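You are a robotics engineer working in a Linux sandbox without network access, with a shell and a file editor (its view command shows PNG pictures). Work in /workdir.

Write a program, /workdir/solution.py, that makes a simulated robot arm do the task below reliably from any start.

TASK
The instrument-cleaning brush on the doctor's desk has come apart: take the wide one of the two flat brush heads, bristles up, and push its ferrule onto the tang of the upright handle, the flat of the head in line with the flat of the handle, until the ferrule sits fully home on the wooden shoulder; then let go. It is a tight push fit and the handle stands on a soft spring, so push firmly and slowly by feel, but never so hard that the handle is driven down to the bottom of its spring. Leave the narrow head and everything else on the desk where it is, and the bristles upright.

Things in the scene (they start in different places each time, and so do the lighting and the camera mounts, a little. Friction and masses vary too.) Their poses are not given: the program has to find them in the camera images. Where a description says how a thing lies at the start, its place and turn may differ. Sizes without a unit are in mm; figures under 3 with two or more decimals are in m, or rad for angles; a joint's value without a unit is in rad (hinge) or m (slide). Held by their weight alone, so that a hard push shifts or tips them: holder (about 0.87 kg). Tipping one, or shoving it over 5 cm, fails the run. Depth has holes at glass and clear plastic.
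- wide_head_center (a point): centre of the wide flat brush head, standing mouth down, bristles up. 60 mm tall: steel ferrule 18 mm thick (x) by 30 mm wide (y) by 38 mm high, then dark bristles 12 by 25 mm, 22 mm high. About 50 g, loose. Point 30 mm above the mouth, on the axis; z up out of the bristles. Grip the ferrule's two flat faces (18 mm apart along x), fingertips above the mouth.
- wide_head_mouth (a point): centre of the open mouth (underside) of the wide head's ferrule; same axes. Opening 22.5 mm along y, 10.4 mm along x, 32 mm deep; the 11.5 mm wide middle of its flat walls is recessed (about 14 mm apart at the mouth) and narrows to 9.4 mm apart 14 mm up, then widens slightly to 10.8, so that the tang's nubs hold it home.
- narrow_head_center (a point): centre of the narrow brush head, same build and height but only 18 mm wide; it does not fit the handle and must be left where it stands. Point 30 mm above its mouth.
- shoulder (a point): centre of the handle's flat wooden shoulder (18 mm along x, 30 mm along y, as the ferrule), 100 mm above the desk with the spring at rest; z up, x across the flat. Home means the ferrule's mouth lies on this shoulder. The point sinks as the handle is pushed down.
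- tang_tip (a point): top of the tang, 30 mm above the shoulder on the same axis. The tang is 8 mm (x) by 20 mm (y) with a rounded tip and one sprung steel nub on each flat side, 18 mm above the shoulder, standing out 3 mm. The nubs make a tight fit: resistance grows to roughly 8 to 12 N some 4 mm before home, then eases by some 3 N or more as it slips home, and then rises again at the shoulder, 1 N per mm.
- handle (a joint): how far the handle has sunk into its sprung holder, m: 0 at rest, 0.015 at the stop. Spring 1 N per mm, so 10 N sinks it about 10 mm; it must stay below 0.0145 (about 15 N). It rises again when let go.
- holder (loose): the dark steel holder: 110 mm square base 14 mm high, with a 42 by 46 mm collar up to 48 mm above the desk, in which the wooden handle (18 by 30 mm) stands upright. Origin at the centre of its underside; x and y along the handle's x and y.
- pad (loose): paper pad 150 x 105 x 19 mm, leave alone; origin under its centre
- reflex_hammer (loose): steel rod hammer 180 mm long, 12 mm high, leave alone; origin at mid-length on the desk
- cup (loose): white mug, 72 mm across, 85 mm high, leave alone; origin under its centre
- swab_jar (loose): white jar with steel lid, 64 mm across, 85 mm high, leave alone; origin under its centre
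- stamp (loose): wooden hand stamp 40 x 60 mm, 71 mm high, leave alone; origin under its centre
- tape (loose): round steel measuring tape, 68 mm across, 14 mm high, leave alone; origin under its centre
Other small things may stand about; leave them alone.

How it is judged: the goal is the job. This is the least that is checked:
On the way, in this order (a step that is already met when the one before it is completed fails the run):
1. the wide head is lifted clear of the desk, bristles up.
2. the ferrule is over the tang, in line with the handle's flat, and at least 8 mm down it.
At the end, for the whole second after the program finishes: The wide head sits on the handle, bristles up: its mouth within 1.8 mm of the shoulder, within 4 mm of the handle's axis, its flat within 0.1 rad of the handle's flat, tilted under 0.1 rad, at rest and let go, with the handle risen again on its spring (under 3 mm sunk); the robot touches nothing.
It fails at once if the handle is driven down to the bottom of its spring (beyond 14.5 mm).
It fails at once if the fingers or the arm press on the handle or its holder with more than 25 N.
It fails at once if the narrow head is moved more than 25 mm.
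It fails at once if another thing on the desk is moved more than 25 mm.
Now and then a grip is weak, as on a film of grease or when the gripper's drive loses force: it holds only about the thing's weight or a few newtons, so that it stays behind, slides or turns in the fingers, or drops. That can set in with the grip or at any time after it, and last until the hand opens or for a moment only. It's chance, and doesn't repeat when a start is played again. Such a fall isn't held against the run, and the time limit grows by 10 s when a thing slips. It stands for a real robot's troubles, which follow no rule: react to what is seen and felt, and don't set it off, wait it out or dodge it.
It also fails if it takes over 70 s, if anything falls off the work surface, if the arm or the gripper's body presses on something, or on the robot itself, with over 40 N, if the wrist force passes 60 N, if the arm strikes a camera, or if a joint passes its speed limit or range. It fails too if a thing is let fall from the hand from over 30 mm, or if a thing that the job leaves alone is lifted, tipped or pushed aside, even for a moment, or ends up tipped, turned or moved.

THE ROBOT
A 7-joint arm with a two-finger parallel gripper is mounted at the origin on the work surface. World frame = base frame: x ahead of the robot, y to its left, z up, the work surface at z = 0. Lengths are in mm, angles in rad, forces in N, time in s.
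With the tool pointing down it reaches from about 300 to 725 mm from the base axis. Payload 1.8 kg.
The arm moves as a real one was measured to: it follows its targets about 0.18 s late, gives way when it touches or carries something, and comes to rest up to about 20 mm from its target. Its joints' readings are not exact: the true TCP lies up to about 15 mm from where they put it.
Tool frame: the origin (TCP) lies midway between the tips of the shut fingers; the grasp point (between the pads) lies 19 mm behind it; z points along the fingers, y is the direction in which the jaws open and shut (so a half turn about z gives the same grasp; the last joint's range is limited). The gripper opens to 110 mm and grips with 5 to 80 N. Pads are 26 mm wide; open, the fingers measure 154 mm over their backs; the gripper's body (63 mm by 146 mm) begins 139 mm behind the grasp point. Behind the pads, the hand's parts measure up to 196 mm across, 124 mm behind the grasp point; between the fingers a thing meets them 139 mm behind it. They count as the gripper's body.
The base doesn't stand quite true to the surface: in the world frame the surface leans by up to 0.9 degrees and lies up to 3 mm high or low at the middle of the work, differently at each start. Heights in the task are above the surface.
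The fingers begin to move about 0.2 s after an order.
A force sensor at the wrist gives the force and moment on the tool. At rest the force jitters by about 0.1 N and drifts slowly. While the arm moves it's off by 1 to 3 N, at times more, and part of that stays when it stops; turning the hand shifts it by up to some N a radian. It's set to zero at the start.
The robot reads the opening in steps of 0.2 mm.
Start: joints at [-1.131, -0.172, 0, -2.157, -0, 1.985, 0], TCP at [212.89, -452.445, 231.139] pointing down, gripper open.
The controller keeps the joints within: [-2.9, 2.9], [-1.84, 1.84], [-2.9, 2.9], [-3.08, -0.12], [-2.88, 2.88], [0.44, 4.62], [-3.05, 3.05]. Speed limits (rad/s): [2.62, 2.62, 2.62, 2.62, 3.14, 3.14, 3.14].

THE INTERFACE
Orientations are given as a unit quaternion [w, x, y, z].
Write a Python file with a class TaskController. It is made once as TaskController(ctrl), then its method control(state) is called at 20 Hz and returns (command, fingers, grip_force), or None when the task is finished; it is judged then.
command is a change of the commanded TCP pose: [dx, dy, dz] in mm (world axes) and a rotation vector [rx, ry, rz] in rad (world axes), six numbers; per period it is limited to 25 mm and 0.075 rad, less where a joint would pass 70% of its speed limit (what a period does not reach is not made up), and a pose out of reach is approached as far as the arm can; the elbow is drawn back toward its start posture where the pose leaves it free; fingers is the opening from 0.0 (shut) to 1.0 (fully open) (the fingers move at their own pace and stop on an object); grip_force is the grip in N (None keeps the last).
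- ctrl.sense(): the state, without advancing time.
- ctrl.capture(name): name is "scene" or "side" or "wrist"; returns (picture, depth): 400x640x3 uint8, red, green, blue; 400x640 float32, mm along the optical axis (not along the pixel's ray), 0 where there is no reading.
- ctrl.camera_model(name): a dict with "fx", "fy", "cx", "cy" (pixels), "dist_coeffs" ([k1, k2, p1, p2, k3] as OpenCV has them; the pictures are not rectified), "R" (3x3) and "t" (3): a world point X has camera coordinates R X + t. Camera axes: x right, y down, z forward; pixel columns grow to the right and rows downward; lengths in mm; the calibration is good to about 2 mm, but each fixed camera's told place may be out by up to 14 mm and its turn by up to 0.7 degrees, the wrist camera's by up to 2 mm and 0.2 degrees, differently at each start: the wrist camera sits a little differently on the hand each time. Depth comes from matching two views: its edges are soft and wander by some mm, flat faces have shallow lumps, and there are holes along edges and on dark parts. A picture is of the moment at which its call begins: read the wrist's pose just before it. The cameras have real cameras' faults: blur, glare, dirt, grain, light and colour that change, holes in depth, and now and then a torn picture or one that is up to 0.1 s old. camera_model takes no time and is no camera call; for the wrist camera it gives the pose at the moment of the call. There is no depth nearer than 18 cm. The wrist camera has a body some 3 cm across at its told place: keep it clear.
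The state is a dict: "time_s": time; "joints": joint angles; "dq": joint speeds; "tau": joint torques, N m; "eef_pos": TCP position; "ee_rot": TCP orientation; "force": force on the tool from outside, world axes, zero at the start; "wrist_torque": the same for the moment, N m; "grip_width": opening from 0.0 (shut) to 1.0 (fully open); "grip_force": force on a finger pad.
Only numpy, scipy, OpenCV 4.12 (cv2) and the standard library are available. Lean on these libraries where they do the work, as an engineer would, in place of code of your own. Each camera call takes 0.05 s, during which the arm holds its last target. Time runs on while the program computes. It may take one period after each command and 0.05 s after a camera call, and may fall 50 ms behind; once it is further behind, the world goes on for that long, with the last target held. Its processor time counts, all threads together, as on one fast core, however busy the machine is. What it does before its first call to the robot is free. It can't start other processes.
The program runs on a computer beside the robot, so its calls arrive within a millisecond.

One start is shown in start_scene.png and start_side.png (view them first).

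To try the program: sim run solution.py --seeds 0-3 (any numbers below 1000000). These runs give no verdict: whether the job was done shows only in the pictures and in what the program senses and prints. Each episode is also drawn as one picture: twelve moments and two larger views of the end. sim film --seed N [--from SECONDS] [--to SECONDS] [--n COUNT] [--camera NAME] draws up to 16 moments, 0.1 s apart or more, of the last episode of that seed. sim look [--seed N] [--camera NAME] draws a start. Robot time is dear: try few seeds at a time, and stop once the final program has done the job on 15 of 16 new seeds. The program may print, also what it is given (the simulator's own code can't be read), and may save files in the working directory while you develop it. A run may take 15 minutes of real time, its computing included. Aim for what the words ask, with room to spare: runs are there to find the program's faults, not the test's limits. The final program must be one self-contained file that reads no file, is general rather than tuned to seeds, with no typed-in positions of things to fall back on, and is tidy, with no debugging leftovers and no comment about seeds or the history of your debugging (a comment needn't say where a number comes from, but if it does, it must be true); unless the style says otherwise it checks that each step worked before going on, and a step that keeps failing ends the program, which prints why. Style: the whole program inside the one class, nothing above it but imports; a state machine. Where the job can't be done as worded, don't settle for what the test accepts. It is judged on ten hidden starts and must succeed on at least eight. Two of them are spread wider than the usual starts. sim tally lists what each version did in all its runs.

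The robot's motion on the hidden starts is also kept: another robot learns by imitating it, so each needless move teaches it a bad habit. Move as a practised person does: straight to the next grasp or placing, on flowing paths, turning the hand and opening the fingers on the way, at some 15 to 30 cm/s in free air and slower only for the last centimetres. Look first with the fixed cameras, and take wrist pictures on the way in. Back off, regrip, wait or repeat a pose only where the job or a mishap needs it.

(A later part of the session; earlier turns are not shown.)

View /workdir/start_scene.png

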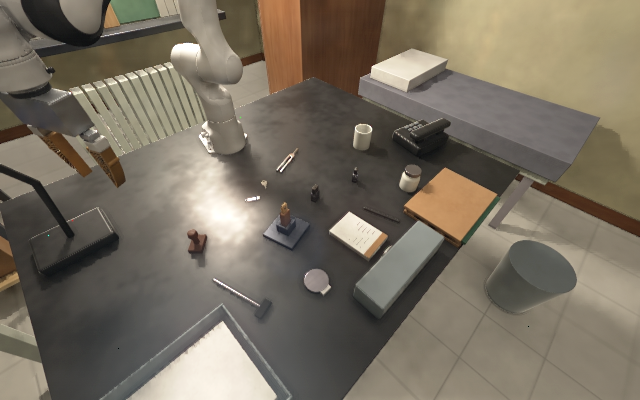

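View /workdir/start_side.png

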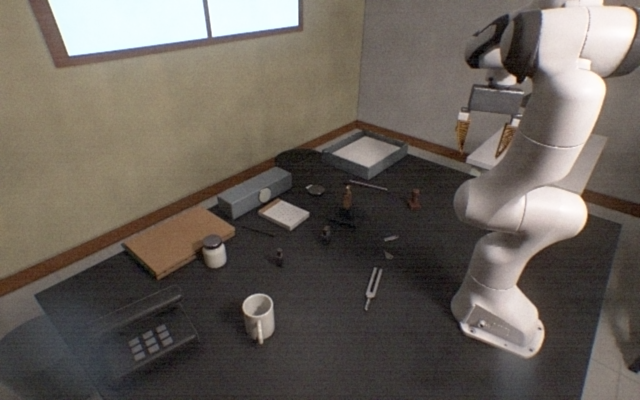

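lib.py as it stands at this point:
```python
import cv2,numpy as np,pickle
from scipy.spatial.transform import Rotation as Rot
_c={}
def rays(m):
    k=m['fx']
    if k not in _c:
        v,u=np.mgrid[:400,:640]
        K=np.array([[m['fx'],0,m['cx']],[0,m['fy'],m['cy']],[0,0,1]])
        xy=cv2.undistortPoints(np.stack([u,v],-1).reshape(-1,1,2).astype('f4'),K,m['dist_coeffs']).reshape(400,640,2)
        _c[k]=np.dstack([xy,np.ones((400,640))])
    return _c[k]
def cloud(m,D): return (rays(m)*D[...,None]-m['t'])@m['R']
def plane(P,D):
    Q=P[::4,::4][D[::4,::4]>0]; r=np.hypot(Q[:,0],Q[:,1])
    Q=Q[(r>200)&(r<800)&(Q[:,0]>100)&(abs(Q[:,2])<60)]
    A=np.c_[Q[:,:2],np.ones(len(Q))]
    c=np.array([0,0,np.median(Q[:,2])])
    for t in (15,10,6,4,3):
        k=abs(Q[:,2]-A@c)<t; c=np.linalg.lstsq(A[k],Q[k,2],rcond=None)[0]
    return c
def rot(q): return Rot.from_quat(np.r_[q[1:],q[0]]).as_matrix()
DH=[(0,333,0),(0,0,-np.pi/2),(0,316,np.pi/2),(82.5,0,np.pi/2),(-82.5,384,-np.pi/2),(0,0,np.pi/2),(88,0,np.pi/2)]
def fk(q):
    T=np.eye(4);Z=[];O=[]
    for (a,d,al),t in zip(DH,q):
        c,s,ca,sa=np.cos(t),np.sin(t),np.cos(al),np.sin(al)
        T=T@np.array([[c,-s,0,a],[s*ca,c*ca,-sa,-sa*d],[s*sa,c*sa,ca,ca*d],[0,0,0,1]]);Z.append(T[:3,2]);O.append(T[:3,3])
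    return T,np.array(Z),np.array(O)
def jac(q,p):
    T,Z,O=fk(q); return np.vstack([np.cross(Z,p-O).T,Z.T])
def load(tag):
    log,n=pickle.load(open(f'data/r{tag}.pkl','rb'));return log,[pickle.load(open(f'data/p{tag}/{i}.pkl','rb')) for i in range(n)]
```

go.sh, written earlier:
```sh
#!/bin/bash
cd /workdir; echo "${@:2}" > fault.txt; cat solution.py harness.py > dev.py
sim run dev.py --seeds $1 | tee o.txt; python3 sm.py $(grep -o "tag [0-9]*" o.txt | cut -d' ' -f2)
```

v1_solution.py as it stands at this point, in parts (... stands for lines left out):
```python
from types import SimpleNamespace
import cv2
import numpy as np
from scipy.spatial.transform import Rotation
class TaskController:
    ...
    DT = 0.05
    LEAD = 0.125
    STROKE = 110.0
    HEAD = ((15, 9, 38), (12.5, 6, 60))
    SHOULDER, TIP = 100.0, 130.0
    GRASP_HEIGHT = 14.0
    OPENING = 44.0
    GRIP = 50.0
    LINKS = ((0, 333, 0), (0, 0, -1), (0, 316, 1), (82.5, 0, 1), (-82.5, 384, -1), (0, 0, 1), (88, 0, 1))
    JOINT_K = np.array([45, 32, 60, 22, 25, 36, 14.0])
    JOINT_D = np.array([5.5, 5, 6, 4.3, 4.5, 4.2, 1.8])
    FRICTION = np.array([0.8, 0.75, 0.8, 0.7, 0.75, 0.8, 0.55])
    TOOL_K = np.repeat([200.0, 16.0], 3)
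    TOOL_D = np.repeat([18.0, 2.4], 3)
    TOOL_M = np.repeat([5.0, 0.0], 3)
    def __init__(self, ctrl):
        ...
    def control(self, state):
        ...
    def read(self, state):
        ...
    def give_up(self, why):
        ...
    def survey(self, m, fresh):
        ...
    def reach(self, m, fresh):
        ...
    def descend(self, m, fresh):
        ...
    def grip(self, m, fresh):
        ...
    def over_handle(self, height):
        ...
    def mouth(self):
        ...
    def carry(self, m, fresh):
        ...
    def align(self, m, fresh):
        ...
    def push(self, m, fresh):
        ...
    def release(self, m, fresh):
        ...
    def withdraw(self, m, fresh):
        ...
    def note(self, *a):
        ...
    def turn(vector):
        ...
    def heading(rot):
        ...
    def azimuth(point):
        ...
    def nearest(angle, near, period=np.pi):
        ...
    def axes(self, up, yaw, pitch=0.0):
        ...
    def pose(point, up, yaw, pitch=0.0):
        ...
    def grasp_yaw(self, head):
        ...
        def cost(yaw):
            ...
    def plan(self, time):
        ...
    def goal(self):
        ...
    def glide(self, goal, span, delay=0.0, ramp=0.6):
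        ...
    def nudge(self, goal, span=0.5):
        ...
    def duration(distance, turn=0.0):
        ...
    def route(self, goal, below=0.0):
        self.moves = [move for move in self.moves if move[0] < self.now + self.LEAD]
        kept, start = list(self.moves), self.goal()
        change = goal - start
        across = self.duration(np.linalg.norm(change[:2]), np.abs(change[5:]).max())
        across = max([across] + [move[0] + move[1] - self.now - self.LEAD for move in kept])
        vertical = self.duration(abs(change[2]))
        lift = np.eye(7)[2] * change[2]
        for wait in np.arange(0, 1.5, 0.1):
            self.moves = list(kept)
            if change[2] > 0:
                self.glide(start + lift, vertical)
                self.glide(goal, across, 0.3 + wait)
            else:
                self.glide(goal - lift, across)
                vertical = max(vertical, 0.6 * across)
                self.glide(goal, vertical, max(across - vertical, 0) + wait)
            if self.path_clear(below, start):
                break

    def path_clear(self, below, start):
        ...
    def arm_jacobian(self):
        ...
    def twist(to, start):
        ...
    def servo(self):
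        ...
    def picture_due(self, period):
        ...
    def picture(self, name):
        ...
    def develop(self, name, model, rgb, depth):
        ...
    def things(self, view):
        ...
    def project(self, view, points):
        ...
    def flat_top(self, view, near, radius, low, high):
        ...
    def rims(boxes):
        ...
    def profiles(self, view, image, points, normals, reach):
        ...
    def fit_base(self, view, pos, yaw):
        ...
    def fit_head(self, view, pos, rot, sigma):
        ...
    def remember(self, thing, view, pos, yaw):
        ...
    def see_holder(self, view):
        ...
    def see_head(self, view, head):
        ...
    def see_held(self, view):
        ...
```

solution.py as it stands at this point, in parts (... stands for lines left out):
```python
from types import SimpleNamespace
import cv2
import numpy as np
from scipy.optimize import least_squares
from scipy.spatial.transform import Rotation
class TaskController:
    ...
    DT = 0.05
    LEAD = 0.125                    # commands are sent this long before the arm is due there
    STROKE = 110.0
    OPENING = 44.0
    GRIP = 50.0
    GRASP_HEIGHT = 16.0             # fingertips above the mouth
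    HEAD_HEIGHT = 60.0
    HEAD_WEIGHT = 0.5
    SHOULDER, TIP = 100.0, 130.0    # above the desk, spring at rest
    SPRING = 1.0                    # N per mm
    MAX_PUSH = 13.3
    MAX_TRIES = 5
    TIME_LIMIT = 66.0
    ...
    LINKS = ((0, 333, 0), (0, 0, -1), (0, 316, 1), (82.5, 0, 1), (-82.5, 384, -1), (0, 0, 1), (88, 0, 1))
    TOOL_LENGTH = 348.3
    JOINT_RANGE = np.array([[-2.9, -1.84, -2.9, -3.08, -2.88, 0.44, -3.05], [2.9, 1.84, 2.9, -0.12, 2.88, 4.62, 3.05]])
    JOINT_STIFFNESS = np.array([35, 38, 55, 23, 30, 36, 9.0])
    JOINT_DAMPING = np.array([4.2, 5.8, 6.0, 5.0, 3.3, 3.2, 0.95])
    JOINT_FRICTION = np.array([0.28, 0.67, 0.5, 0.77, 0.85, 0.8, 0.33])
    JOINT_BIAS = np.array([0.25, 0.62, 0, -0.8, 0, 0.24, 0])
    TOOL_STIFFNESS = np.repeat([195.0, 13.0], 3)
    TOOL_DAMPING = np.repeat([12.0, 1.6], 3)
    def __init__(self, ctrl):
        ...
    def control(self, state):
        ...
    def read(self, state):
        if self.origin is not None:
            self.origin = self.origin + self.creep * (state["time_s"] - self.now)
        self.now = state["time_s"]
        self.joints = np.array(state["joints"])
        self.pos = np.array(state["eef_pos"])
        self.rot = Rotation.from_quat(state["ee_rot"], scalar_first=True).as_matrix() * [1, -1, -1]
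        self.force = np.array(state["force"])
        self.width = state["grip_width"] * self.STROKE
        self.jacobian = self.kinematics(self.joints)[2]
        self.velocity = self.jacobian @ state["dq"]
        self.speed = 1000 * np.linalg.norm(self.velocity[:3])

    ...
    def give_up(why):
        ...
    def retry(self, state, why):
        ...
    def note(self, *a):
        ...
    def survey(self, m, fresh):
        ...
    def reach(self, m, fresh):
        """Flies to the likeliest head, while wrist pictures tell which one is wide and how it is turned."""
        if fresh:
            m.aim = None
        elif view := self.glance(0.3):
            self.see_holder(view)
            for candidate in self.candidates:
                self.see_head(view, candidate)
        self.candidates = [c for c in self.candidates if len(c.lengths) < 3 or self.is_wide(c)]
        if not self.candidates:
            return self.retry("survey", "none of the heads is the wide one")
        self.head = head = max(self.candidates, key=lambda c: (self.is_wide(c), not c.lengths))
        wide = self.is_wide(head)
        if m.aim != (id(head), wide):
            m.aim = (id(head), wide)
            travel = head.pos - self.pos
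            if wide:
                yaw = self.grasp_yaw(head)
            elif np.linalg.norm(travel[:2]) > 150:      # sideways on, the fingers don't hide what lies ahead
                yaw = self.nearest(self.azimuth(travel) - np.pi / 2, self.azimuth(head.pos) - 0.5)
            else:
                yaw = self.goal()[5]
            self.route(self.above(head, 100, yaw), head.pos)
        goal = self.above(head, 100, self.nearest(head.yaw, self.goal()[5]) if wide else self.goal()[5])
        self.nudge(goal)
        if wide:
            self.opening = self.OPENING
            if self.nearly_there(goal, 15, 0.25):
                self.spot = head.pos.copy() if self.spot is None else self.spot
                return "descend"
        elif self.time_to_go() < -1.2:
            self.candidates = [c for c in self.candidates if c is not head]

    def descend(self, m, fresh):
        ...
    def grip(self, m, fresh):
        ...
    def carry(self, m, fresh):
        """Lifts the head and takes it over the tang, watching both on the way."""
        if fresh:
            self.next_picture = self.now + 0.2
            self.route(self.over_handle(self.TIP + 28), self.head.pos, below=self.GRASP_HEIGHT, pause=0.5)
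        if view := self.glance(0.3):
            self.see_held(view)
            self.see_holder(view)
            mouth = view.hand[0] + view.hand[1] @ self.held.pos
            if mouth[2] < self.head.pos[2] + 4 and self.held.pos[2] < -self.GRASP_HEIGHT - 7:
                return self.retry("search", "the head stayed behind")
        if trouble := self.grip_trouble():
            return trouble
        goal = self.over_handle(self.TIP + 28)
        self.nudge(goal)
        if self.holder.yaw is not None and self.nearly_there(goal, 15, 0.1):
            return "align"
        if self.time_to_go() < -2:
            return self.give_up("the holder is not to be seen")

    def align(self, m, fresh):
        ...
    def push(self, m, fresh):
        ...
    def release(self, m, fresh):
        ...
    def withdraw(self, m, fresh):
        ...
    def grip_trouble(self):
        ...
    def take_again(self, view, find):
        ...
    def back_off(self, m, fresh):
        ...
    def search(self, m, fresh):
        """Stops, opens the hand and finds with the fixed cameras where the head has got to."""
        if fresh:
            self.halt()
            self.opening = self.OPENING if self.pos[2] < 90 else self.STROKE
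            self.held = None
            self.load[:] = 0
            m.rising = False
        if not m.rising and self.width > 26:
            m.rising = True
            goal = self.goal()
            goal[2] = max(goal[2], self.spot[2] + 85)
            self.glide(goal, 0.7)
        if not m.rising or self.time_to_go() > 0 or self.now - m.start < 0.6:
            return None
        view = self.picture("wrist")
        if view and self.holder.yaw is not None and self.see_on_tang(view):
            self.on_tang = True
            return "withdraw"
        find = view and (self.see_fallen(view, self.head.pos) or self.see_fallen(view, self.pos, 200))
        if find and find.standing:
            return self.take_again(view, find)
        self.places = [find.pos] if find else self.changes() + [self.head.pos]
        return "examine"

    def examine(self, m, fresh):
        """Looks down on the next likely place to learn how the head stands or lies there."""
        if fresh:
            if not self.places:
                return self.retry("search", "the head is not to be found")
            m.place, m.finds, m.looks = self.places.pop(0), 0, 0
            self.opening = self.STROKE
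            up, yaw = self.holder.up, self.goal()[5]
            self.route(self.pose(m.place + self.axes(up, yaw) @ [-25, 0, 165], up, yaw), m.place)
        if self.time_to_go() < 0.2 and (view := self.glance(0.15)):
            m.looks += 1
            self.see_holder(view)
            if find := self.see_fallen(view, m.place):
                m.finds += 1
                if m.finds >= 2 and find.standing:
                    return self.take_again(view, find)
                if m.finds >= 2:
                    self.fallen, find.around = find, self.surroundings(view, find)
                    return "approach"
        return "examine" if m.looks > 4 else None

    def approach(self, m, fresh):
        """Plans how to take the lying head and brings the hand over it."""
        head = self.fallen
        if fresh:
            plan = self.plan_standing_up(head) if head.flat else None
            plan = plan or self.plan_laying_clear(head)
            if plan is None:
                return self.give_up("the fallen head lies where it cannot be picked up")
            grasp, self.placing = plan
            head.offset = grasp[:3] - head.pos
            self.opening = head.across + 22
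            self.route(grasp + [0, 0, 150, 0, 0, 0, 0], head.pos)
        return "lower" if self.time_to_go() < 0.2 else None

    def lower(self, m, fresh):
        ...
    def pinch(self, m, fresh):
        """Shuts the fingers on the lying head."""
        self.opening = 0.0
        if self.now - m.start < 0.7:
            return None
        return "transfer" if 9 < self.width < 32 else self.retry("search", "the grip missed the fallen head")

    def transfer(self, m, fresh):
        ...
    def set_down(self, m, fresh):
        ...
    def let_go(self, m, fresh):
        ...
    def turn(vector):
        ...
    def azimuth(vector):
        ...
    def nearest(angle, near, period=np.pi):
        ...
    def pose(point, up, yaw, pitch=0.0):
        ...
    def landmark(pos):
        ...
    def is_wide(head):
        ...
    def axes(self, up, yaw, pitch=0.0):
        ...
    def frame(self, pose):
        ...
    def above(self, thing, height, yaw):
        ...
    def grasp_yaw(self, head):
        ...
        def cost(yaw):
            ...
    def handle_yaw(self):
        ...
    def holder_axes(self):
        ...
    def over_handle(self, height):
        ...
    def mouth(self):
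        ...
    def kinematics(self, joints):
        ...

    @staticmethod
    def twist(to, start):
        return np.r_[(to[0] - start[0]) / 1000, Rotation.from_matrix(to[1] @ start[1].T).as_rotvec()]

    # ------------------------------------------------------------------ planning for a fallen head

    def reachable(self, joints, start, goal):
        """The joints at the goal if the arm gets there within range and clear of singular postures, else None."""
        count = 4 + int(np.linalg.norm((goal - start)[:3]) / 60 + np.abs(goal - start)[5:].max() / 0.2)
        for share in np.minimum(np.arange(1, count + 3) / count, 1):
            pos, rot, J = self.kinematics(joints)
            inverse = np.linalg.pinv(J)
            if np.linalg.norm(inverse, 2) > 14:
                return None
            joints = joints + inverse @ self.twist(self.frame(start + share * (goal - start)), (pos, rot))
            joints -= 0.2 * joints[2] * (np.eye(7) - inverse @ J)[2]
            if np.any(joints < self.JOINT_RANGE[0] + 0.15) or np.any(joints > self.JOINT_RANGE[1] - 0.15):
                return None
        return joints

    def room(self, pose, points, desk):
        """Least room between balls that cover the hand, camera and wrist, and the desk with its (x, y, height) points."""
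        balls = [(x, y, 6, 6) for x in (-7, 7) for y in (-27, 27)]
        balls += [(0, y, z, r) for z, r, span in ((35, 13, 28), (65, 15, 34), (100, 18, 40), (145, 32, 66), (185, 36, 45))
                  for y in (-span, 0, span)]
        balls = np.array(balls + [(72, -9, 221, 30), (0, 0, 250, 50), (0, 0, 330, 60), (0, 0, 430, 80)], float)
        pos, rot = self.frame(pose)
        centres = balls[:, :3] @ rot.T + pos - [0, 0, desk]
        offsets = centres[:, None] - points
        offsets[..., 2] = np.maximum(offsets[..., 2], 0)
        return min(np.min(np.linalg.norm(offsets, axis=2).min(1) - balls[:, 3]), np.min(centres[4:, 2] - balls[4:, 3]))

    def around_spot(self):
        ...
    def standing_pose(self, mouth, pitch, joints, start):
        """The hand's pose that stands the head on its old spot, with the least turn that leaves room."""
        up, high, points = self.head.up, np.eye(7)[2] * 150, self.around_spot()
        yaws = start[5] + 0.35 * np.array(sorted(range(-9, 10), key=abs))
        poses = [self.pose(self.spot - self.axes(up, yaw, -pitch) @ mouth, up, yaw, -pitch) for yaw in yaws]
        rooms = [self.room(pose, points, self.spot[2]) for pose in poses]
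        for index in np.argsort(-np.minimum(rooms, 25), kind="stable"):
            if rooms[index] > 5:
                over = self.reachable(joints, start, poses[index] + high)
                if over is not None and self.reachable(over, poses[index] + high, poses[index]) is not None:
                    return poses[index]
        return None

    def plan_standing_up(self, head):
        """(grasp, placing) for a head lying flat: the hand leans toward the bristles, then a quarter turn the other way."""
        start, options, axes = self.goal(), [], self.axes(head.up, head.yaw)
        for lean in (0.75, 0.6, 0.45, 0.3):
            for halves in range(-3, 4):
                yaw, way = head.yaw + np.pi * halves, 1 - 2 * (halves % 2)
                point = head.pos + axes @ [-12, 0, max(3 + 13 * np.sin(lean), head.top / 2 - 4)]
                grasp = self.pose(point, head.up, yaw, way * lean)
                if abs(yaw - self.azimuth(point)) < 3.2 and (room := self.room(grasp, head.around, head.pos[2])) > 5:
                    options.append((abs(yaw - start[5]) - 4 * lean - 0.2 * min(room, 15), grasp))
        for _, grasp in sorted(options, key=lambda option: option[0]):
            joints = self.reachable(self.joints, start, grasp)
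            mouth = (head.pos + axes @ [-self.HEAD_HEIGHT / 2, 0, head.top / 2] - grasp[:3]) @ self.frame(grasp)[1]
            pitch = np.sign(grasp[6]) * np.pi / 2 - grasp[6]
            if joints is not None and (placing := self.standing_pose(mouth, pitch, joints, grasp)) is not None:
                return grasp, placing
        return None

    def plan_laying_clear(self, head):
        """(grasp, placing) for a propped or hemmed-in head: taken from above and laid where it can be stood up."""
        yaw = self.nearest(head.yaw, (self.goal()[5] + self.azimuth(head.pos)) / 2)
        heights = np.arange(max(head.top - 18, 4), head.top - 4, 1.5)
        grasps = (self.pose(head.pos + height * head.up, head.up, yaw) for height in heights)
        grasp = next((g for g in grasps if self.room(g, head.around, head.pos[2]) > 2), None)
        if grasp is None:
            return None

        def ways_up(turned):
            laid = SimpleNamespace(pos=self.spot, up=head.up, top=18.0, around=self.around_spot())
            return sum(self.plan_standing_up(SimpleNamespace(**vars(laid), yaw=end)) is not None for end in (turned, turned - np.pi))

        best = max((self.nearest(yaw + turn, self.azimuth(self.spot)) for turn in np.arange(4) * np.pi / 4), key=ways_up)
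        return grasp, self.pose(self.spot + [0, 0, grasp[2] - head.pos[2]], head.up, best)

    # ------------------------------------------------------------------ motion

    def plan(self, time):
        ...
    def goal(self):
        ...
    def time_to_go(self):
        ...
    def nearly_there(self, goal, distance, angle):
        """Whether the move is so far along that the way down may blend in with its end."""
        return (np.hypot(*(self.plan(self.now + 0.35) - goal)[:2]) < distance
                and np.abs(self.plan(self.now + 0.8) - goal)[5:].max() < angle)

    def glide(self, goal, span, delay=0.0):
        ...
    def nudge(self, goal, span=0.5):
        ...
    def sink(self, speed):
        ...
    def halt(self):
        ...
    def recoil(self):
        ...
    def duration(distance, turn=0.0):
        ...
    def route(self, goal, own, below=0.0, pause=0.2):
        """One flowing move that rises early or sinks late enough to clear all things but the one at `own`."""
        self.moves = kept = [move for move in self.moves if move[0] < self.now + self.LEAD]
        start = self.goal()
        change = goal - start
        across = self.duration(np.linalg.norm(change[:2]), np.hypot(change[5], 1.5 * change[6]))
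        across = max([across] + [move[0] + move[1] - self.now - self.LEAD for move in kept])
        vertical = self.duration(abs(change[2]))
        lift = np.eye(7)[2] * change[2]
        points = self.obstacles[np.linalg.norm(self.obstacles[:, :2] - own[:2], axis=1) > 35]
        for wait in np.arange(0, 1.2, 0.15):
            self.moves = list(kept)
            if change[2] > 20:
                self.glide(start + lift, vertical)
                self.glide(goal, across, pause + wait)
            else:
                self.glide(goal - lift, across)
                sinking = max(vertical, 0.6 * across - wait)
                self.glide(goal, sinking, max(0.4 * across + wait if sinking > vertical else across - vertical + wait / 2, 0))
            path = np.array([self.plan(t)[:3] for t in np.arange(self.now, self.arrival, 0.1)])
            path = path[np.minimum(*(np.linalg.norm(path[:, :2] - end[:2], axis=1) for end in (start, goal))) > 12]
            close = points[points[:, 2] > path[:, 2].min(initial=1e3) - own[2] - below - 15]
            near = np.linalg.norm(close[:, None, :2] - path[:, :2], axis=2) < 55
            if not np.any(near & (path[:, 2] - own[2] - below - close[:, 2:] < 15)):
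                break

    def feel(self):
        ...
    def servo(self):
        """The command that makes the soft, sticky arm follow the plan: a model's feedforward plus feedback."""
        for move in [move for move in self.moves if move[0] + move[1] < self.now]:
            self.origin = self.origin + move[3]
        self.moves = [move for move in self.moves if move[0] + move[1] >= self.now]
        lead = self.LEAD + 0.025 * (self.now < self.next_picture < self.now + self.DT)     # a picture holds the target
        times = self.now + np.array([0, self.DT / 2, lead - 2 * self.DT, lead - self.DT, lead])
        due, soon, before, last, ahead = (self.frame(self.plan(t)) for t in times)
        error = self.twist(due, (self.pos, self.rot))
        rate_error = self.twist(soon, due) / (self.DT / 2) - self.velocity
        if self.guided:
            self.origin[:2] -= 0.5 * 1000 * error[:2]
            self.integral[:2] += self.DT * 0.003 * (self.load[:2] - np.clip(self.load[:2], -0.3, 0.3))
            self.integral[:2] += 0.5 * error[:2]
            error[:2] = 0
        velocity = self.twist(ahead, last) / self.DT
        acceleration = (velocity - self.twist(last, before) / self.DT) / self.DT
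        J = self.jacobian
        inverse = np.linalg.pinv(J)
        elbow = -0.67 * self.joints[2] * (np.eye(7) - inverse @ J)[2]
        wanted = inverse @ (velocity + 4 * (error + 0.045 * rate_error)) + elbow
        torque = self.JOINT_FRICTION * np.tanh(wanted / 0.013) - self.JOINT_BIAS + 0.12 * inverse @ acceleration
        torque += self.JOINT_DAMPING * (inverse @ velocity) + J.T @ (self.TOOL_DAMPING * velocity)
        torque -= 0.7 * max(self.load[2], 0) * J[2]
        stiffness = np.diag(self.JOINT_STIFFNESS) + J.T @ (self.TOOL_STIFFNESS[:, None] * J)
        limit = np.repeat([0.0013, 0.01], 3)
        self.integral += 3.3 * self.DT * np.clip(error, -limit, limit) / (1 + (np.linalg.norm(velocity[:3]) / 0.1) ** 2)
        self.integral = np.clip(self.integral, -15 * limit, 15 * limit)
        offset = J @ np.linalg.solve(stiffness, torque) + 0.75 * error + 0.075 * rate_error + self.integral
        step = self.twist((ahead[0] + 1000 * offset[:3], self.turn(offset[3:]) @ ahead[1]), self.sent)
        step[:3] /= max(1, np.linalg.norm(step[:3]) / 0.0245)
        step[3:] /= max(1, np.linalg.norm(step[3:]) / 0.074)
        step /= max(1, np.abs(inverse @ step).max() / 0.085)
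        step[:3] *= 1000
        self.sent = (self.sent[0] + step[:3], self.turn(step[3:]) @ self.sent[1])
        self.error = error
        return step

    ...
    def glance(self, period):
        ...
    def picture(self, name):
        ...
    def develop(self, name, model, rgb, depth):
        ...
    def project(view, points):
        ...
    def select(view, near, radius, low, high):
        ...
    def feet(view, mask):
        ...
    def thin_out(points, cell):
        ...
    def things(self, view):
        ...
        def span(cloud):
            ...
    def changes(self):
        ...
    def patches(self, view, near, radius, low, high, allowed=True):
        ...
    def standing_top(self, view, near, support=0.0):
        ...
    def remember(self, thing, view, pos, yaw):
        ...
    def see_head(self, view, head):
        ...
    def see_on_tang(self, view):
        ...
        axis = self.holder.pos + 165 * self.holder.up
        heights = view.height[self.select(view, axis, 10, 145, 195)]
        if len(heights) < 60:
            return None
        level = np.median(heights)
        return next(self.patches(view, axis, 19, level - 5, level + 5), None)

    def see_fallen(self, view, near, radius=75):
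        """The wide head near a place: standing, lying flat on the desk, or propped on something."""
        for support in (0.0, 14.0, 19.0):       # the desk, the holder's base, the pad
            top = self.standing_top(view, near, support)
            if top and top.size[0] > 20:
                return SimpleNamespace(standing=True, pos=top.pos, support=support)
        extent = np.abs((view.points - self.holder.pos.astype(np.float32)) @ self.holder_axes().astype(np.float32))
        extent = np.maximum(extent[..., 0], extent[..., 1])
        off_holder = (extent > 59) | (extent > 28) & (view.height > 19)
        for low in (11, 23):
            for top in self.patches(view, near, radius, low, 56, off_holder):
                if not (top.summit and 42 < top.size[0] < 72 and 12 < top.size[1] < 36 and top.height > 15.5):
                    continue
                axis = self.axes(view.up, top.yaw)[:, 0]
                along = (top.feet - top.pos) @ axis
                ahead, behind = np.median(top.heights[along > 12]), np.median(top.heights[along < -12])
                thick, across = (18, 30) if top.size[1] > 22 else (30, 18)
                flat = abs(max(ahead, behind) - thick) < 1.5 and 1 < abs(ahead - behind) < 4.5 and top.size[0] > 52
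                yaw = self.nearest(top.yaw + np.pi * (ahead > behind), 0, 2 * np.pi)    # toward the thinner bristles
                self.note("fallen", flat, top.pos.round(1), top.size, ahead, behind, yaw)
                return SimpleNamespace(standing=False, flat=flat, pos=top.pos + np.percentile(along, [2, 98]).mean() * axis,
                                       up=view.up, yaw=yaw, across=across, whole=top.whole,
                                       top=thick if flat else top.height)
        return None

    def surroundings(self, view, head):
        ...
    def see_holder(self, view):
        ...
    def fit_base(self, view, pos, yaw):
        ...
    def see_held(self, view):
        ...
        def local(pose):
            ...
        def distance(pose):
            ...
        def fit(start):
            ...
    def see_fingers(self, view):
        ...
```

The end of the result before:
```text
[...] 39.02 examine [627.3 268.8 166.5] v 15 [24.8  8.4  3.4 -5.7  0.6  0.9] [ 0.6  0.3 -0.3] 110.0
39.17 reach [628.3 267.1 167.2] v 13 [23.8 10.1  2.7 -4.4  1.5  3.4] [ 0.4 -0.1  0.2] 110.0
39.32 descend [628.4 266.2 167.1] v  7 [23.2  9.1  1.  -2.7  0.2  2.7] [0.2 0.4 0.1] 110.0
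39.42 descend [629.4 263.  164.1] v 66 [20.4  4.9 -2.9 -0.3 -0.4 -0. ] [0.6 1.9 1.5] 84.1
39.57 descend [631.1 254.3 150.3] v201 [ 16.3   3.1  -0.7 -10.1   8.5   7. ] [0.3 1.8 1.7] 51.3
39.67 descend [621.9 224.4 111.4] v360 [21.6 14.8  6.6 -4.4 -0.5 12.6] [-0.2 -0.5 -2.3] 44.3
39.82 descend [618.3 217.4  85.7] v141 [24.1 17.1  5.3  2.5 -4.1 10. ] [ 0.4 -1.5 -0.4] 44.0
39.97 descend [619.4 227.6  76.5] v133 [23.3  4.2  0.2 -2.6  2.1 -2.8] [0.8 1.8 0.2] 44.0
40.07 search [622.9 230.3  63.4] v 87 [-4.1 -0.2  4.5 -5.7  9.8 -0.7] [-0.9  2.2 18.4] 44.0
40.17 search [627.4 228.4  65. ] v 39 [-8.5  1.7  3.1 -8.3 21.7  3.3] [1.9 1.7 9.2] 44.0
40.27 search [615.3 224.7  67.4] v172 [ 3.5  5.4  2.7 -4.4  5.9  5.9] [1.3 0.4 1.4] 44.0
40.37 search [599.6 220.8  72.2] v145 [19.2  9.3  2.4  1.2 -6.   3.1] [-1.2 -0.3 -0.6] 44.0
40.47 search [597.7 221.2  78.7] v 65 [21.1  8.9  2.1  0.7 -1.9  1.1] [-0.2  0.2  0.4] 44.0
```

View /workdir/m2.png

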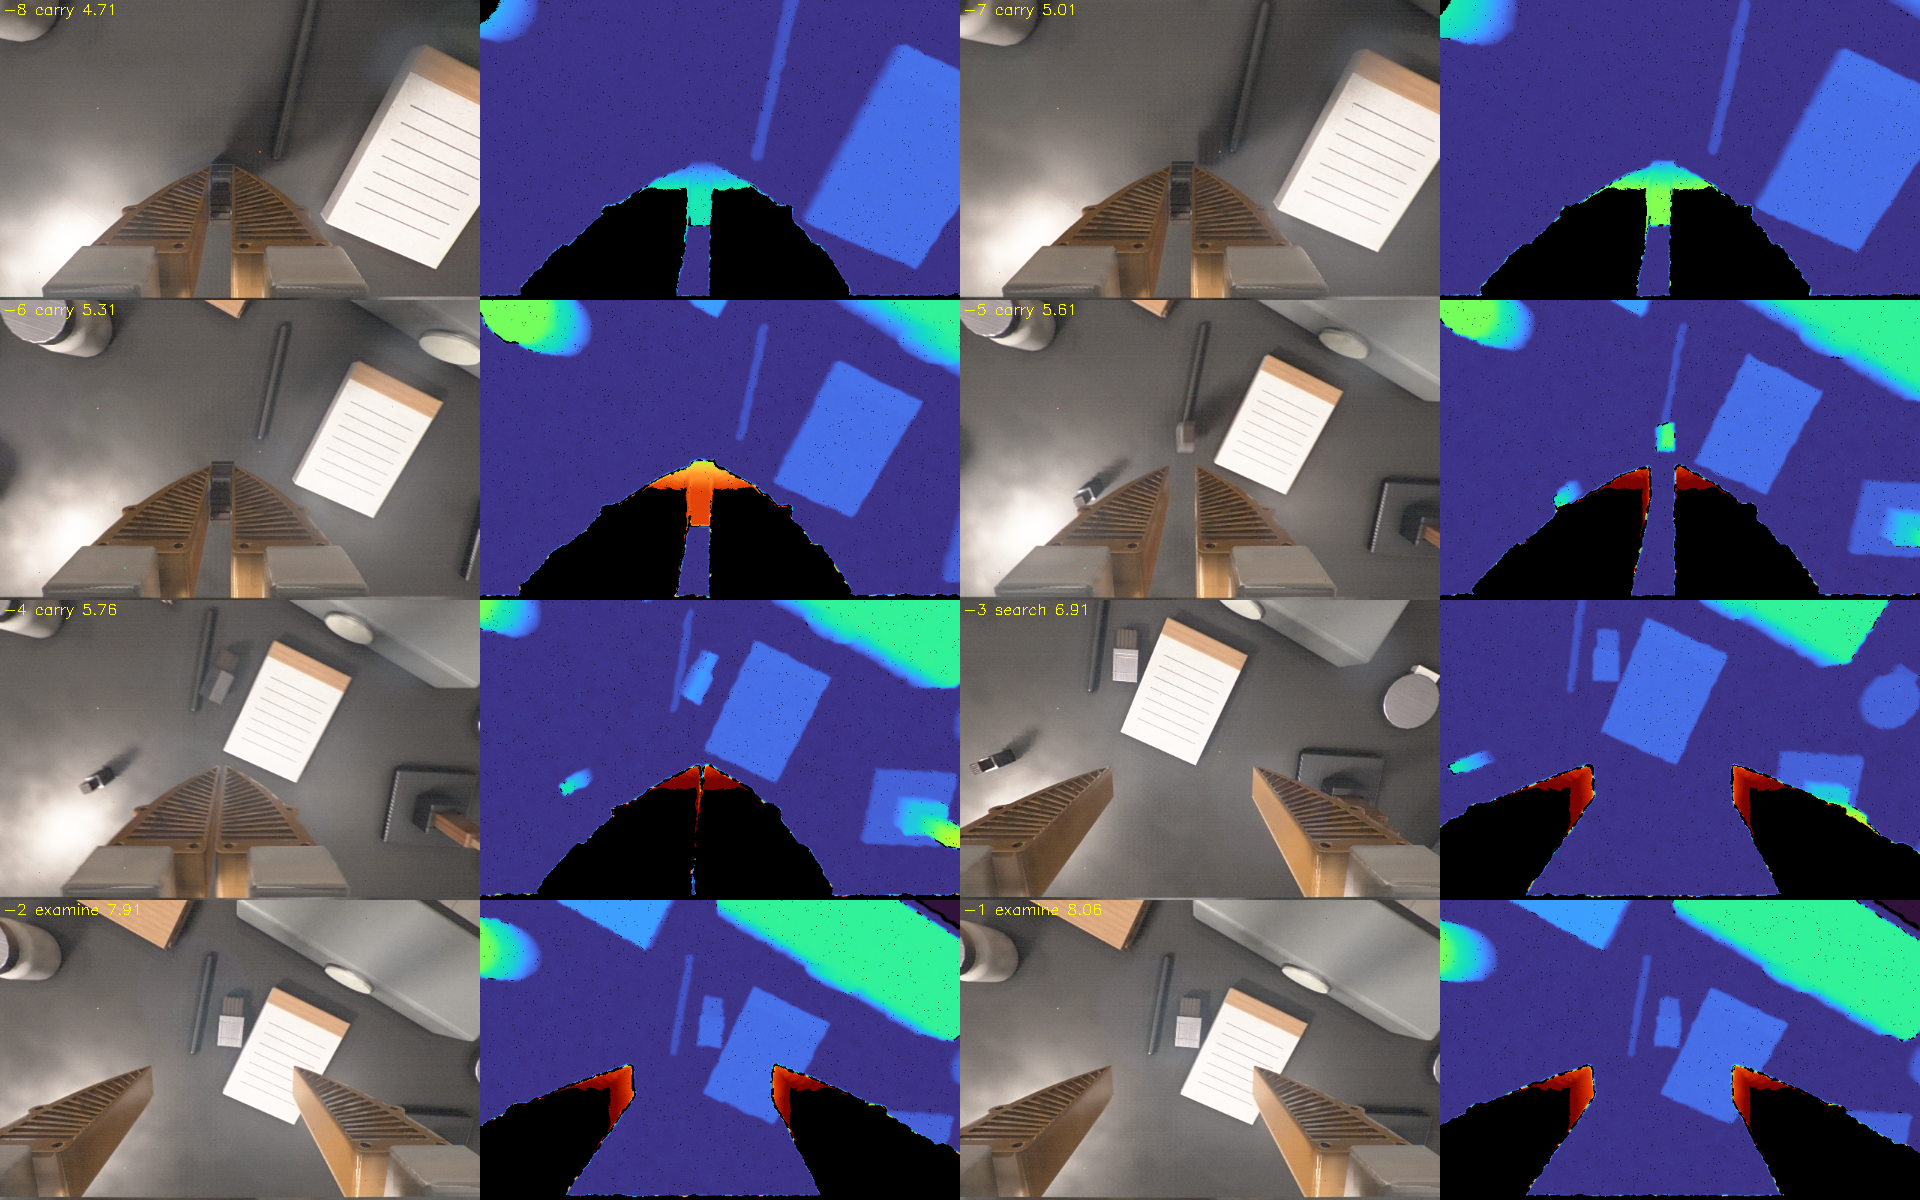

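```bash
cd /workdir; python3 - <<'E'
from lib import *
np.set_printoptions(suppress=True,precision=2,linewidth=200)
log,n=pickle.load(open('data/r3064.pkl','rb'))
for l in log[::8]:
    if 22<l[4]<36: print('%.1f'%l[4],l[1],l[2]*1000,l[0]['joints'],round(np.linalg.norm(np.linalg.pinv(jac(l[0]['joints'],l[0]['eef_pos'])/np.array([1e3]*3+[1]*3)[:,None]),2),1))
E
python3 - <<'E'
exec(open('ed.py').read())
R("""        self.integral += 3.3 * self.DT * np.clip(error, -limit, limit) / (1 + (np.linalg.norm(velocity[:3]) / 0.1) ** 2)
        self.integral = np.clip(self.integral, -15 * limit, 15 * limit)
""","""        lost = error - np.clip(error, -4 * limit, 4 * limit)        # as when a command was cut short at a limit
        self.integral += self.DT * (3.3 * np.clip(error, -limit, limit) + 2 * lost) / (1 + (np.linalg.norm(velocity[:3]) / 0.1) ** 2)
""")
R("""        return (np.hypot(*(self.plan(self.now + 0.35) - goal)[:2]) < distance
                and np.abs(self.plan(self.now + 0.8) - goal)[5:].max() < angle)""","""        left = self.plan(self.now + 0.35) - goal
        following = np.linalg.norm(self.plan(self.now)[:3] - self.pos) < 12
        return (following and np.hypot(*left[:2]) < distance and abs(left[2]) < 35
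                and np.abs(self.plan(self.now + 0.8) - goal)[5:].max() < angle)""")
R("""                sinking = max(vertical, 0.6 * across - wait)
                self.glide(goal, sinking, max(0.4 * across + wait if sinking > vertical else across - vertical + wait / 2, 0))""",
"""                self.glide(goal, vertical, max(across - vertical, 0) + wait)""")
R("elif view := self.glance(0.3):","elif view := self.glance(0.3 if m.aim[1] or np.linalg.norm(self.head.pos - self.pos) > 450 else 0.2):")
R("def see_fallen(self, view, near, radius=75):","def see_fallen(self, view, near, radius=95):")
R("""                if not (top.summit and 42 < top.size[0] < 72 and 12 < top.size[1] < 36 and top.height > 15.5):""","""                uncut = np.hypot(*(top.pos - near)[:2]) < radius - 35
                if not (uncut and top.summit and 42 < top.size[0] < 72 and 12 < top.size[1] < 36 and top.height > 15.5):""")
R("self.see_fallen(view, self.pos, 200)","self.see_fallen(view, self.pos, 250)")
R("self.places = [find.pos] if find else self.changes() + [self.head.pos]","self.places = [find.pos] if find and find.whole else self.changes() + [self.head.pos]")
# end-to-end pinch
R("def room(self, pose, points, desk):","def room(self, pose, points, desk, opening=52):")
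R("""        balls = [(x, y, 6, 6) for x in (-7, 7) for y in (-27, 27)]
        balls += [(0, y, z, r) for z, r, span in ((35, 13, 28), (65, 15, 34), (100, 18, 40), (145, 32, 66), (185, 36, 45))
                  for y in (-span, 0, span)]""","""        half = opening / 2
        balls = [(x, y, 6, 6) for x in (-7, 7) for y in (-half - 2, half + 2)]
        balls += [(0, y, z, r) for z, r, span in ((35, 13, half + 2), (65, 15, half + 8), (100, 18, half + 14),
                                                  (145, 32, 66), (185, 36, 45)) for y in (-span, 0, span)]""")
R("""        yaw = self.nearest(head.yaw, (self.goal()[5] + self.azimuth(head.pos)) / 2)
        heights = np.arange(max(head.top - 18, 4), head.top - 4, 1.5)
        grasps = (self.pose(head.pos + height * head.up, head.up, yaw) for height in heights)
        grasp = next((g for g in grasps if self.room(g, head.around, head.pos[2]) > 2), None)
        if grasp is None:
            return None
""","""        def grasps():
            for crosswise, opening in ((0, head.across + 22), (np.pi / 2, self.HEAD_HEIGHT + 20)):
                yaw = self.nearest(head.yaw + crosswise, (self.goal()[5] + self.azimuth(head.pos)) / 2)
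                for height in np.arange(max(head.top - 18, 4), head.top - 7, 1.5):
                    pose = self.pose(head.pos + height * head.up, head.up, yaw)
                    if self.room(pose, head.around, head.pos[2], opening) > 2:
                        yield pose, opening, crosswise

        grasp, opening, crosswise = next(grasps(), (None, None, None))
        if grasp is None:
            return None
""")
R("for end in (turned, turned - np.pi))","\n                       for end in (turned - crosswise, turned - crosswise + np.pi))")
s=s.replace("is not None \n","is not None\n")
R("self.nearest(yaw + turn, self.azimuth(self.spot))","self.nearest(grasp[5] + turn, self.azimuth(self.spot))")
R("head.up, best)","head.up, best), opening")
R("                return grasp, placing\n","                return grasp, placing, head.across + 22\n")
R("            grasp, self.placing = plan\n","            grasp, self.placing, self.opening = plan\n")
R("            self.opening = head.across + 22\n","")
s=s.replace('"""(grasp, placing) for','"""(grasp, placing, opening) for')
R('"transfer" if 9 < self.width < 32 else','"transfer" if self.width > 9 else')
R("np.linalg.norm(inverse, 2) > 14","np.linalg.norm(inverse, 2) > 12")
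W()
E
```

```text
22.3 set_down [21.08 10.35  0.3   0.25 -0.19  2.02] [ 0.35  0.57  0.02 -1.7  -0.04  2.28 -0.04] 6.5
22.7 let_go [20.98 10.15 -0.05  0.25  0.44  1.64] [ 0.35  0.58  0.02 -1.7  -0.04  2.29 -0.04] 6.5
23.1 let_go [20.69 10.38  0.06  0.09  0.97  2.33] [ 0.35  0.58  0.02 -1.7  -0.04  2.29 -0.04] 6.5
23.5 let_go [18.93  9.12 11.36 -4.29  6.51  4.6 ] [ 0.35  0.57  0.02 -1.7  -0.04  2.29 -0.04] 6.5
23.9 let_go [20.2   9.94 -1.42 -6.04 12.28  3.71] [ 0.35  0.44  0.02 -1.65 -0.03  2.11 -0.05] 6.7
24.3 examine [14.36  7.87  1.84 -3.38 10.8   2.86] [ 0.35  0.4   0.02 -1.59 -0.03  2.01 -0.05] 7.0
24.8 approach [17.73  9.41  1.72  0.28 -4.94  4.7 ] [ 0.36  0.36  0.01 -1.64 -0.02  2.   -0.05] 6.8
25.2 approach [ 20.33   8.75  -1.64 -11.2    4.44  -2.35] [ 0.36  0.19  0.   -1.94  0.    2.34 -0.07] 5.6
25.6 approach [21.72  9.6   2.86 -3.4   2.66 -2.34] [ 0.35  0.08  0.   -2.25  0.05  2.81 -0.12] 6.3
26.0 approach [26.65  9.26  3.36  1.46 -6.2   2.39] [ 0.22  0.09  0.21 -2.43  0.49  3.23 -0.5 ] 35.3
26.5 lower [20.22 12.71  0.05 10.41 -2.45 -6.45] [-0.18  0.14  0.64 -2.42  0.58  3.32 -0.62] 30.9
27.0 lower [18.91 13.2   1.5  15.88  3.59 -9.33] [-0.14  0.29  0.6  -2.43  0.46  3.47 -0.56] 12.7
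27.5 lower [22.89 13.39  2.39 16.09 -0.27 -8.96] [-0.07  0.45  0.5  -2.43  0.33  3.62 -0.48] 7.7
28.0 lower [21.94 14.12  6.7  16.45 -7.32 -1.69] [ 0.01  0.56  0.41 -2.4   0.26  3.69 -0.42] 6.5
28.4 pinch [19.   10.16  4.5   1.01 -0.71  8.3 ] [ 0.05  0.56  0.36 -2.4   0.21  3.7  -0.34] 6.3
28.8 pinch [17.82  8.63  3.55 -1.15  3.93  6.44] [ 0.1   0.55  0.31 -2.4   0.16  3.7  -0.28] 6.2
29.2 transfer [17.99  7.14  7.85 -0.56 -0.08  3.73] [ 0.13  0.54  0.26 -2.4   0.13  3.69 -0.24] 6.3
29.6 transfer [18.25  4.6   4.36 -6.53 -3.63  1.44] [ 0.13  0.3   0.26 -2.45  0.08  3.51 -0.15] 9.8
30.0 transfer [18.56 13.    0.13 13.4   6.58 -7.95] [ 0.02  0.09  0.33 -2.46 -0.06  3.31 -0.02] 37.1
30.4 transfer [ 24.72   1.56   6.89 -22.67  56.55 -95.42] [ 0.33  0.07  0.02 -2.42 -0.24  3.2   0.22] 31.2
30.8 transfer [  25.24   11.61    7.19  -13.93   83.4  -119.8 ] [ 0.43  0.08 -0.05 -2.27 -0.34  2.85  0.5 ] 7.3
31.2 transfer [ 21.64   8.57  -1.15  -3.89 -14.36   7.97] [ 0.47  0.25 -0.05 -1.84 -0.16  2.28  0.68] 5.9
31.6 transfer [21.24  9.24 -0.26 -7.18 -3.41 11.7 ] [ 0.43  0.39 -0.05 -1.57 -0.02  2.01  0.77] 7.1
32.0 transfer [22.18 11.3   3.88 -1.57  0.26  6.52] [ 0.36  0.53 -0.05 -1.35  0.12  1.8   0.86] 8.7
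32.4 transfer [22.48 12.74  5.08  0.46  4.15  2.99] [ 0.25  0.62 -0.03 -1.22  0.28  1.67  0.97] 10.0
32.8 transfer [20.06 13.36  3.51 -0.66  3.95  0.06] [ 0.13  0.64  0.02 -1.22  0.45  1.65  1.06] 9.8
33.2 transfer [17.27 11.78  8.55 -3.22  6.15  2.7 ] [ 0.01  0.6   0.06 -1.4   0.64  1.74  1.08] 7.9
33.6 set_down [22.48 12.11  5.99  6.14 -8.31 -5.55] [-0.07  0.55  0.1  -1.53  0.74  1.79  1.08] 7.0
34.0 set_down [18.47 10.62  1.13  7.59  1.73  9.12] [-0.08  0.55  0.13 -1.55  0.74  1.83  1.08] 6.9
34.4 set_down [19.89 10.9   3.1   7.13  6.11  8.17] [-0.09  0.62  0.15 -1.58  0.74  1.91  1.02] 6.8
34.8 set_down [25.29  9.85  3.7   7.09 -0.55 -2.24] [-0.1   0.72  0.17 -1.58  0.73  1.99  0.96] 6.8
35.2 set_down [ 24.73  11.29 -10.92  -4.78  -7.72   0.34] [-0.12  0.75  0.19 -1.57  0.73  1.99  0.96] 6.9
35.6 set_down [ 24.26  10.79 -11.61  -4.57  -2.4   -4.13] [-0.13  0.75  0.21 -1.57  0.71  1.99  0.96] 6.9
```

```bash
cd /workdir; python3 - <<'E'
exec(open('ed.py').read())
i=s.index("    def reachable");j=s.index("    def room")
s=s[:i]+'''    def reachable(self, joints, start, goal):
        """The joints at the goal if the arm gets there from above, within range and clear of singular postures."""
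        high = self.spot[2] + 170
        for end in (np.r_[start[:2], high, start[3:]], np.r_[goal[:2], high, goal[3:]], goal):
            count = 2 + int(np.linalg.norm((end - start)[:3]) / 50 + np.abs(end - start)[5:].max() / 0.15)
            for share in np.arange(1, count + 1) / count:
                pos, rot, J = self.kinematics(joints)
                inverse = np.linalg.pinv(J)
                joints = joints + inverse @ self.twist(self.frame(start + share * (end - start)), (pos, rot))
                joints -= 0.1 * joints[2] * (np.eye(7) - inverse @ J)[2]
                inside = np.all((joints > self.JOINT_RANGE[0] + 0.15) & (joints < self.JOINT_RANGE[1] - 0.15))
                if not inside or np.linalg.norm(inverse, 2) > 15:
                    return None
            start = end
        return joints

'''+s[j:]
R("""            if rooms[index] > 5:
                over = self.reachable(joints, start, poses[index] + high)
                if over is not None and self.reachable(over, poses[index] + high, poses[index]) is not None:
                    return poses[index]""","""            if rooms[index] > 5 and self.reachable(joints, start, poses[index]) is not None:
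                return poses[index]""")
R("up, high, points = self.head.up, np.eye(7)[2] * 150, self.around_spot()","up, points = self.head.up, self.around_spot()")
R("""            self.route(self.pose(m.place + self.axes(up, yaw) @ [-25, 0, 165], up, yaw), m.place)""","""            point = m.place + self.axes(up, yaw) @ [-25, 0, 165]
            point[:2] *= min(1, 700 / np.hypot(*point[:2]))
            self.route(self.pose(point, up, yaw), m.place)""")
W()
E
./go.sh 13-14 drop 0.6 0.3; ./go.sh 20-25
```

```text
seed 13: ran (38.09 s, 0.14 s of it while the program computed)
  peaks (forces smoothed over 0.04 s; joint_speed as a share of its limit): {'wrist_N': 10.57, 'joint_speed': 0.68}
  printed:
    reach@0.10 descend@4.05 grip@5.25 carry@5.65 7.0 s: the head was dropped
    search@7.00 examine@8.25 approach@9.55 lower@11.27 pinch@13.22 transfer@13.92 set_down@20.32 let_go@23.42 examine@24.77 reach@26.77 descend@26.92 grip@28.32 carry@28.72 align@30.82 push@32.07 release@34.72 withdraw@35.47 The wide head sits home on the handle.
    done@36.72 
    tag 3064 slowest 0.085
seed 14: ran (10.24 s, 0.14 s of it while the program computed)
  peaks (forces smoothed over 0.04 s; joint_speed as a share of its limit): {'wrist_N': 3.02, 'joint_speed': 0.28}
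  printed:
    Traceback (most recent call last):
      File "/workdir/dev.py", line 1163, in control
        try: r=super().control(st)
               ~~~~~~~~~~~~~~~^^^^
      File "/workdir/dev.py", line 84, in control
        following = getattr(self, self.state)(self.memo, fresh)
      File "/workdir/dev.py", line 451, in approach
        plan = plan or self.plan_laying_clear(head)
                       ~~~~~~~~~~~~~~~~~~~~~~^^^^^^
      File "/workdir/dev.py", line 697, in plan_laying_clear
        best = max((self.nearest(grasp[5] + turn, self.azimuth(self.spot)) for turn in np.arange(4) * np.pi / 4), key=ways_up)
      File "/workdir/dev.py", line 694, in ways_up
        return sum(self.plan_standing_up(SimpleNamespace(**vars(laid), yaw=end)) is not None
      File "/workdir/dev.py", line 694, in <genexpr>
        return sum(self.plan_standing_up(SimpleNamespace(**vars(laid), yaw=end)) is not None
                   ~~~~~~~~~~~~~~~~~~~~~^^^^^^^^^^^^^^^^^^^^^^^^^^^^^^^^^^^^^^^^
      File "/workdir/dev.py", line 675, in plan_standing_up
        return grasp, placing, head.across + 22
                               ^^^^^^^^^^^
    AttributeError: 'types.SimpleNamespace' object has no attribute 'across'
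    reach@0.10 descend@3.30 grip@4.50 carry@4.90 6.2 s: the head was dropped
    search@6.25 examine@7.40 Traceback (most recent call last):
      File "/workdir/dev.py", line 1163, in control
        try: r=super().control(st)
               ~~~~~~~~~~~~~~~^^^^
      File "/workdir/dev.py", line 84, in control
        following = getattr(self, self.state)(self.memo, fresh)
      File "/workdir/dev.py", line 451, in approach
        plan = plan or self.plan_laying_clear(head)
                       ~~~~~~~~~~~~~~~~~~~~~~^^^^^^
      File "/workdir/dev.py", line 697, in plan_laying_clear
        best = max((self.nearest(grasp[5] + turn, self.azimuth(self.spot)) for turn in np.arange(4) * np.pi / 4), key=ways_up)
      File "/workdir/dev.py", line 694, in ways_up
        return sum(self.plan_standing_up(SimpleNamespace(**vars(laid), yaw=end)) is not None
                   for end in (turned - crosswise, turned - crosswise + np.pi))
      File "/workdir/dev.py", line 694, in <genexpr>
        return sum(self.plan_standing_up(SimpleNamespace(**vars(laid), yaw=end)) is not None
                   ~~~~~~~~~~~~~~~~~~~~~^^^^^^^^^^^^^^^^^^^^^^^^^^^^^^^^^^^^^^^^
      File "/workdir/dev.py", line 675, in plan_standing_up
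        return grasp, placing, head.across + 22
                               ^^^^^^^^^^^
    AttributeError: 'types.SimpleNamespace' object has no attribute 'across'
    
    approach@8.80 
    tag 6380 slowest 0.092
seed 13 drawn, picture: /workdir/pics/film_25_13.png
seed 14 drawn, picture: /workdir/pics/film_25_14.png
2 run
3064 at130 [1.  1.2] 126 [0.7 0.4] entryF [0.4 0.3 0.4] home [ 0.   0.4 90.1] Fmax 10.9 Fend 10.9 gap 0.7 lat 1.1 relF 11.3 4.3 ['-0.30'] [' [ -1.1  -15.39   0.01] 189 133 411'] ['1.281']
6380 no push
seed 20: ran (12.39 s, 0.09 s of it while the program computed)
  peaks (forces smoothed over 0.04 s; joint_speed as a share of its limit): {'wrist_N': 9.5, 'joint_speed': 0.28}
  printed:
    reach@0.10 descend@2.05 grip@3.20 carry@3.60 align@5.30 push@6.65 release@9.15 withdraw@9.75 The wide head sits home on the handle.
    done@11.00 
    tag 8050 slowest 0.024
seed 21: ran (13.65 s)
  peaks (forces smoothed over 0.04 s; joint_speed as a share of its limit): {'wrist_N': 10.69, 'joint_speed': 0.52}
  printed:
    reach@0.10 descend@3.10 grip@4.30 carry@4.70 align@6.15 push@7.85 release@10.45 withdraw@11.10 The wide head sits home on the handle.
    done@12.35 
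    tag 6127 slowest 0.023
seed 22: ran (12.95 s)
  peaks (forces smoothed over 0.04 s; joint_speed as a share of its limit): {'wrist_N': 10.06, 'joint_speed': 0.32}
  printed:
    reach@0.10 descend@2.15 grip@3.35 carry@3.75 align@5.55 push@7.05 release@9.70 withdraw@10.40 The wide head sits home on the handle.
    done@11.65 
    tag 2393 slowest 0.024
seed 23: ran (14.0 s)
  peaks (forces smoothed over 0.04 s; joint_speed as a share of its limit): {'wrist_N': 24.71, 'joint_speed': 0.53}
  printed:
    reach@0.10 descend@3.20 3.3 s: the fingers met something on the way down
    search@3.30 reach@4.15 descend@5.00 5.4 s: the fingers met something on the way down
    search@5.40 descend@6.30 7.2 s: the fingers met something on the way down
    search@7.15 descend@8.05 8.9 s: the fingers met something on the way down
    search@8.90 descend@9.80 10.7 s: the fingers met something on the way down
    search@10.70 descend@11.60 Giving up: the fingers met something on the way down, time after time
    done@12.70 
    tag 9428 slowest 0.037
seed 24: ran (14.15 s)
  peaks (forces smoothed over 0.04 s; joint_speed as a share of its limit): {'wrist_N': 10.66, 'joint_speed': 0.53}
  printed:
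    reach@0.10 descend@3.05 grip@4.30 carry@4.70 align@6.60 push@7.95 release@10.95 withdraw@11.60 The wide head sits home on the handle.
    done@12.85 
    tag 3668 slowest 0.024
seed 25: ran (15.05 s)
  peaks (forces smoothed over 0.04 s; joint_speed as a share of its limit): {'wrist_N': 9.74, 'joint_speed': 0.53}
  printed:
    reach@0.10 descend@3.45 grip@4.70 carry@5.10 align@7.80 push@9.25 release@11.85 withdraw@12.50 The wide head sits home on the handle.
    done@13.75 
    tag 2420 slowest 0.023
seed 20 drawn, picture: /workdir/pics/film_31_20.png
seed 21 drawn, picture: /workdir/pics/film_31_21.png
seed 22 drawn, picture: /workdir/pics/film_31_22.png
seed 23 drawn, picture: /workdir/pics/film_31_23.png
seed 24 drawn, picture: /workdir/pics/film_31_24.png
seed 25 drawn, picture: /workdir/pics/film_31_25.png
6 run
8050 at130 [-0.1 -1.2] 126 [-1.1  0.1] entryF [0.5 0.3 0.6] home [-1.6 -0.6 90.5] Fmax 9.8 Fend 9.2 gap -0.6 lat 1.1 relF 9.2 4.2 ['-1.00'] [' [ -3.45 -15.29  -0.01] 185 143 416'] ['1.605']
6127 at130 [ 0.5 -0.6] 126 [-1.4 -0.2] entryF [0.4 0.3 0.5] home [-1.5 -0.5 90.4] Fmax 11.2 Fend 10.2 gap 0.6 lat 1.6 relF 10.5 4.3 ['-0.20'] [' [ -3.41 -14.74  -0.02] 190 147 433'] ['1.071']
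2393 at130 [-1.3 -0.3] 126 [-1.   0.3] entryF [0.5 0.5 0.3] home [-0.1 -0.5 90.5] Fmax 11.0 Fend 10.4 gap 0.8 lat 1.1 relF 10.4 3.9 ['-0.03'] [' [ -3.44 -15.43  -0.  ] 187 138 416'] ['1.752']
9428 no push
3668 at130 [-0.2  0.6] 126 [-0.1  0.7] entryF [0.5 0.3 0.3] home [-0.9  0.5 90.2] Fmax 11.4 Fend 10.0 gap 0.2 lat 1.6 relF 10.2 4.0 ['-0.49'] [' [ -3.68 -16.92  -0.  ] 182 141 392'] ['1.593']
2420 at130 [ 0.5 -0.7] 126 [-0.2 -0.1] entryF [0.5 0.4 0.6] home [ 0.4 -0.3 90.9] Fmax 10.7 Fend 9.8 gap 0.6 lat 0.9 relF 10.0 3.6 ['-0.38'] [' [ -3.1  -14.74   0.01] 197 139 420'] ['1.418']
```

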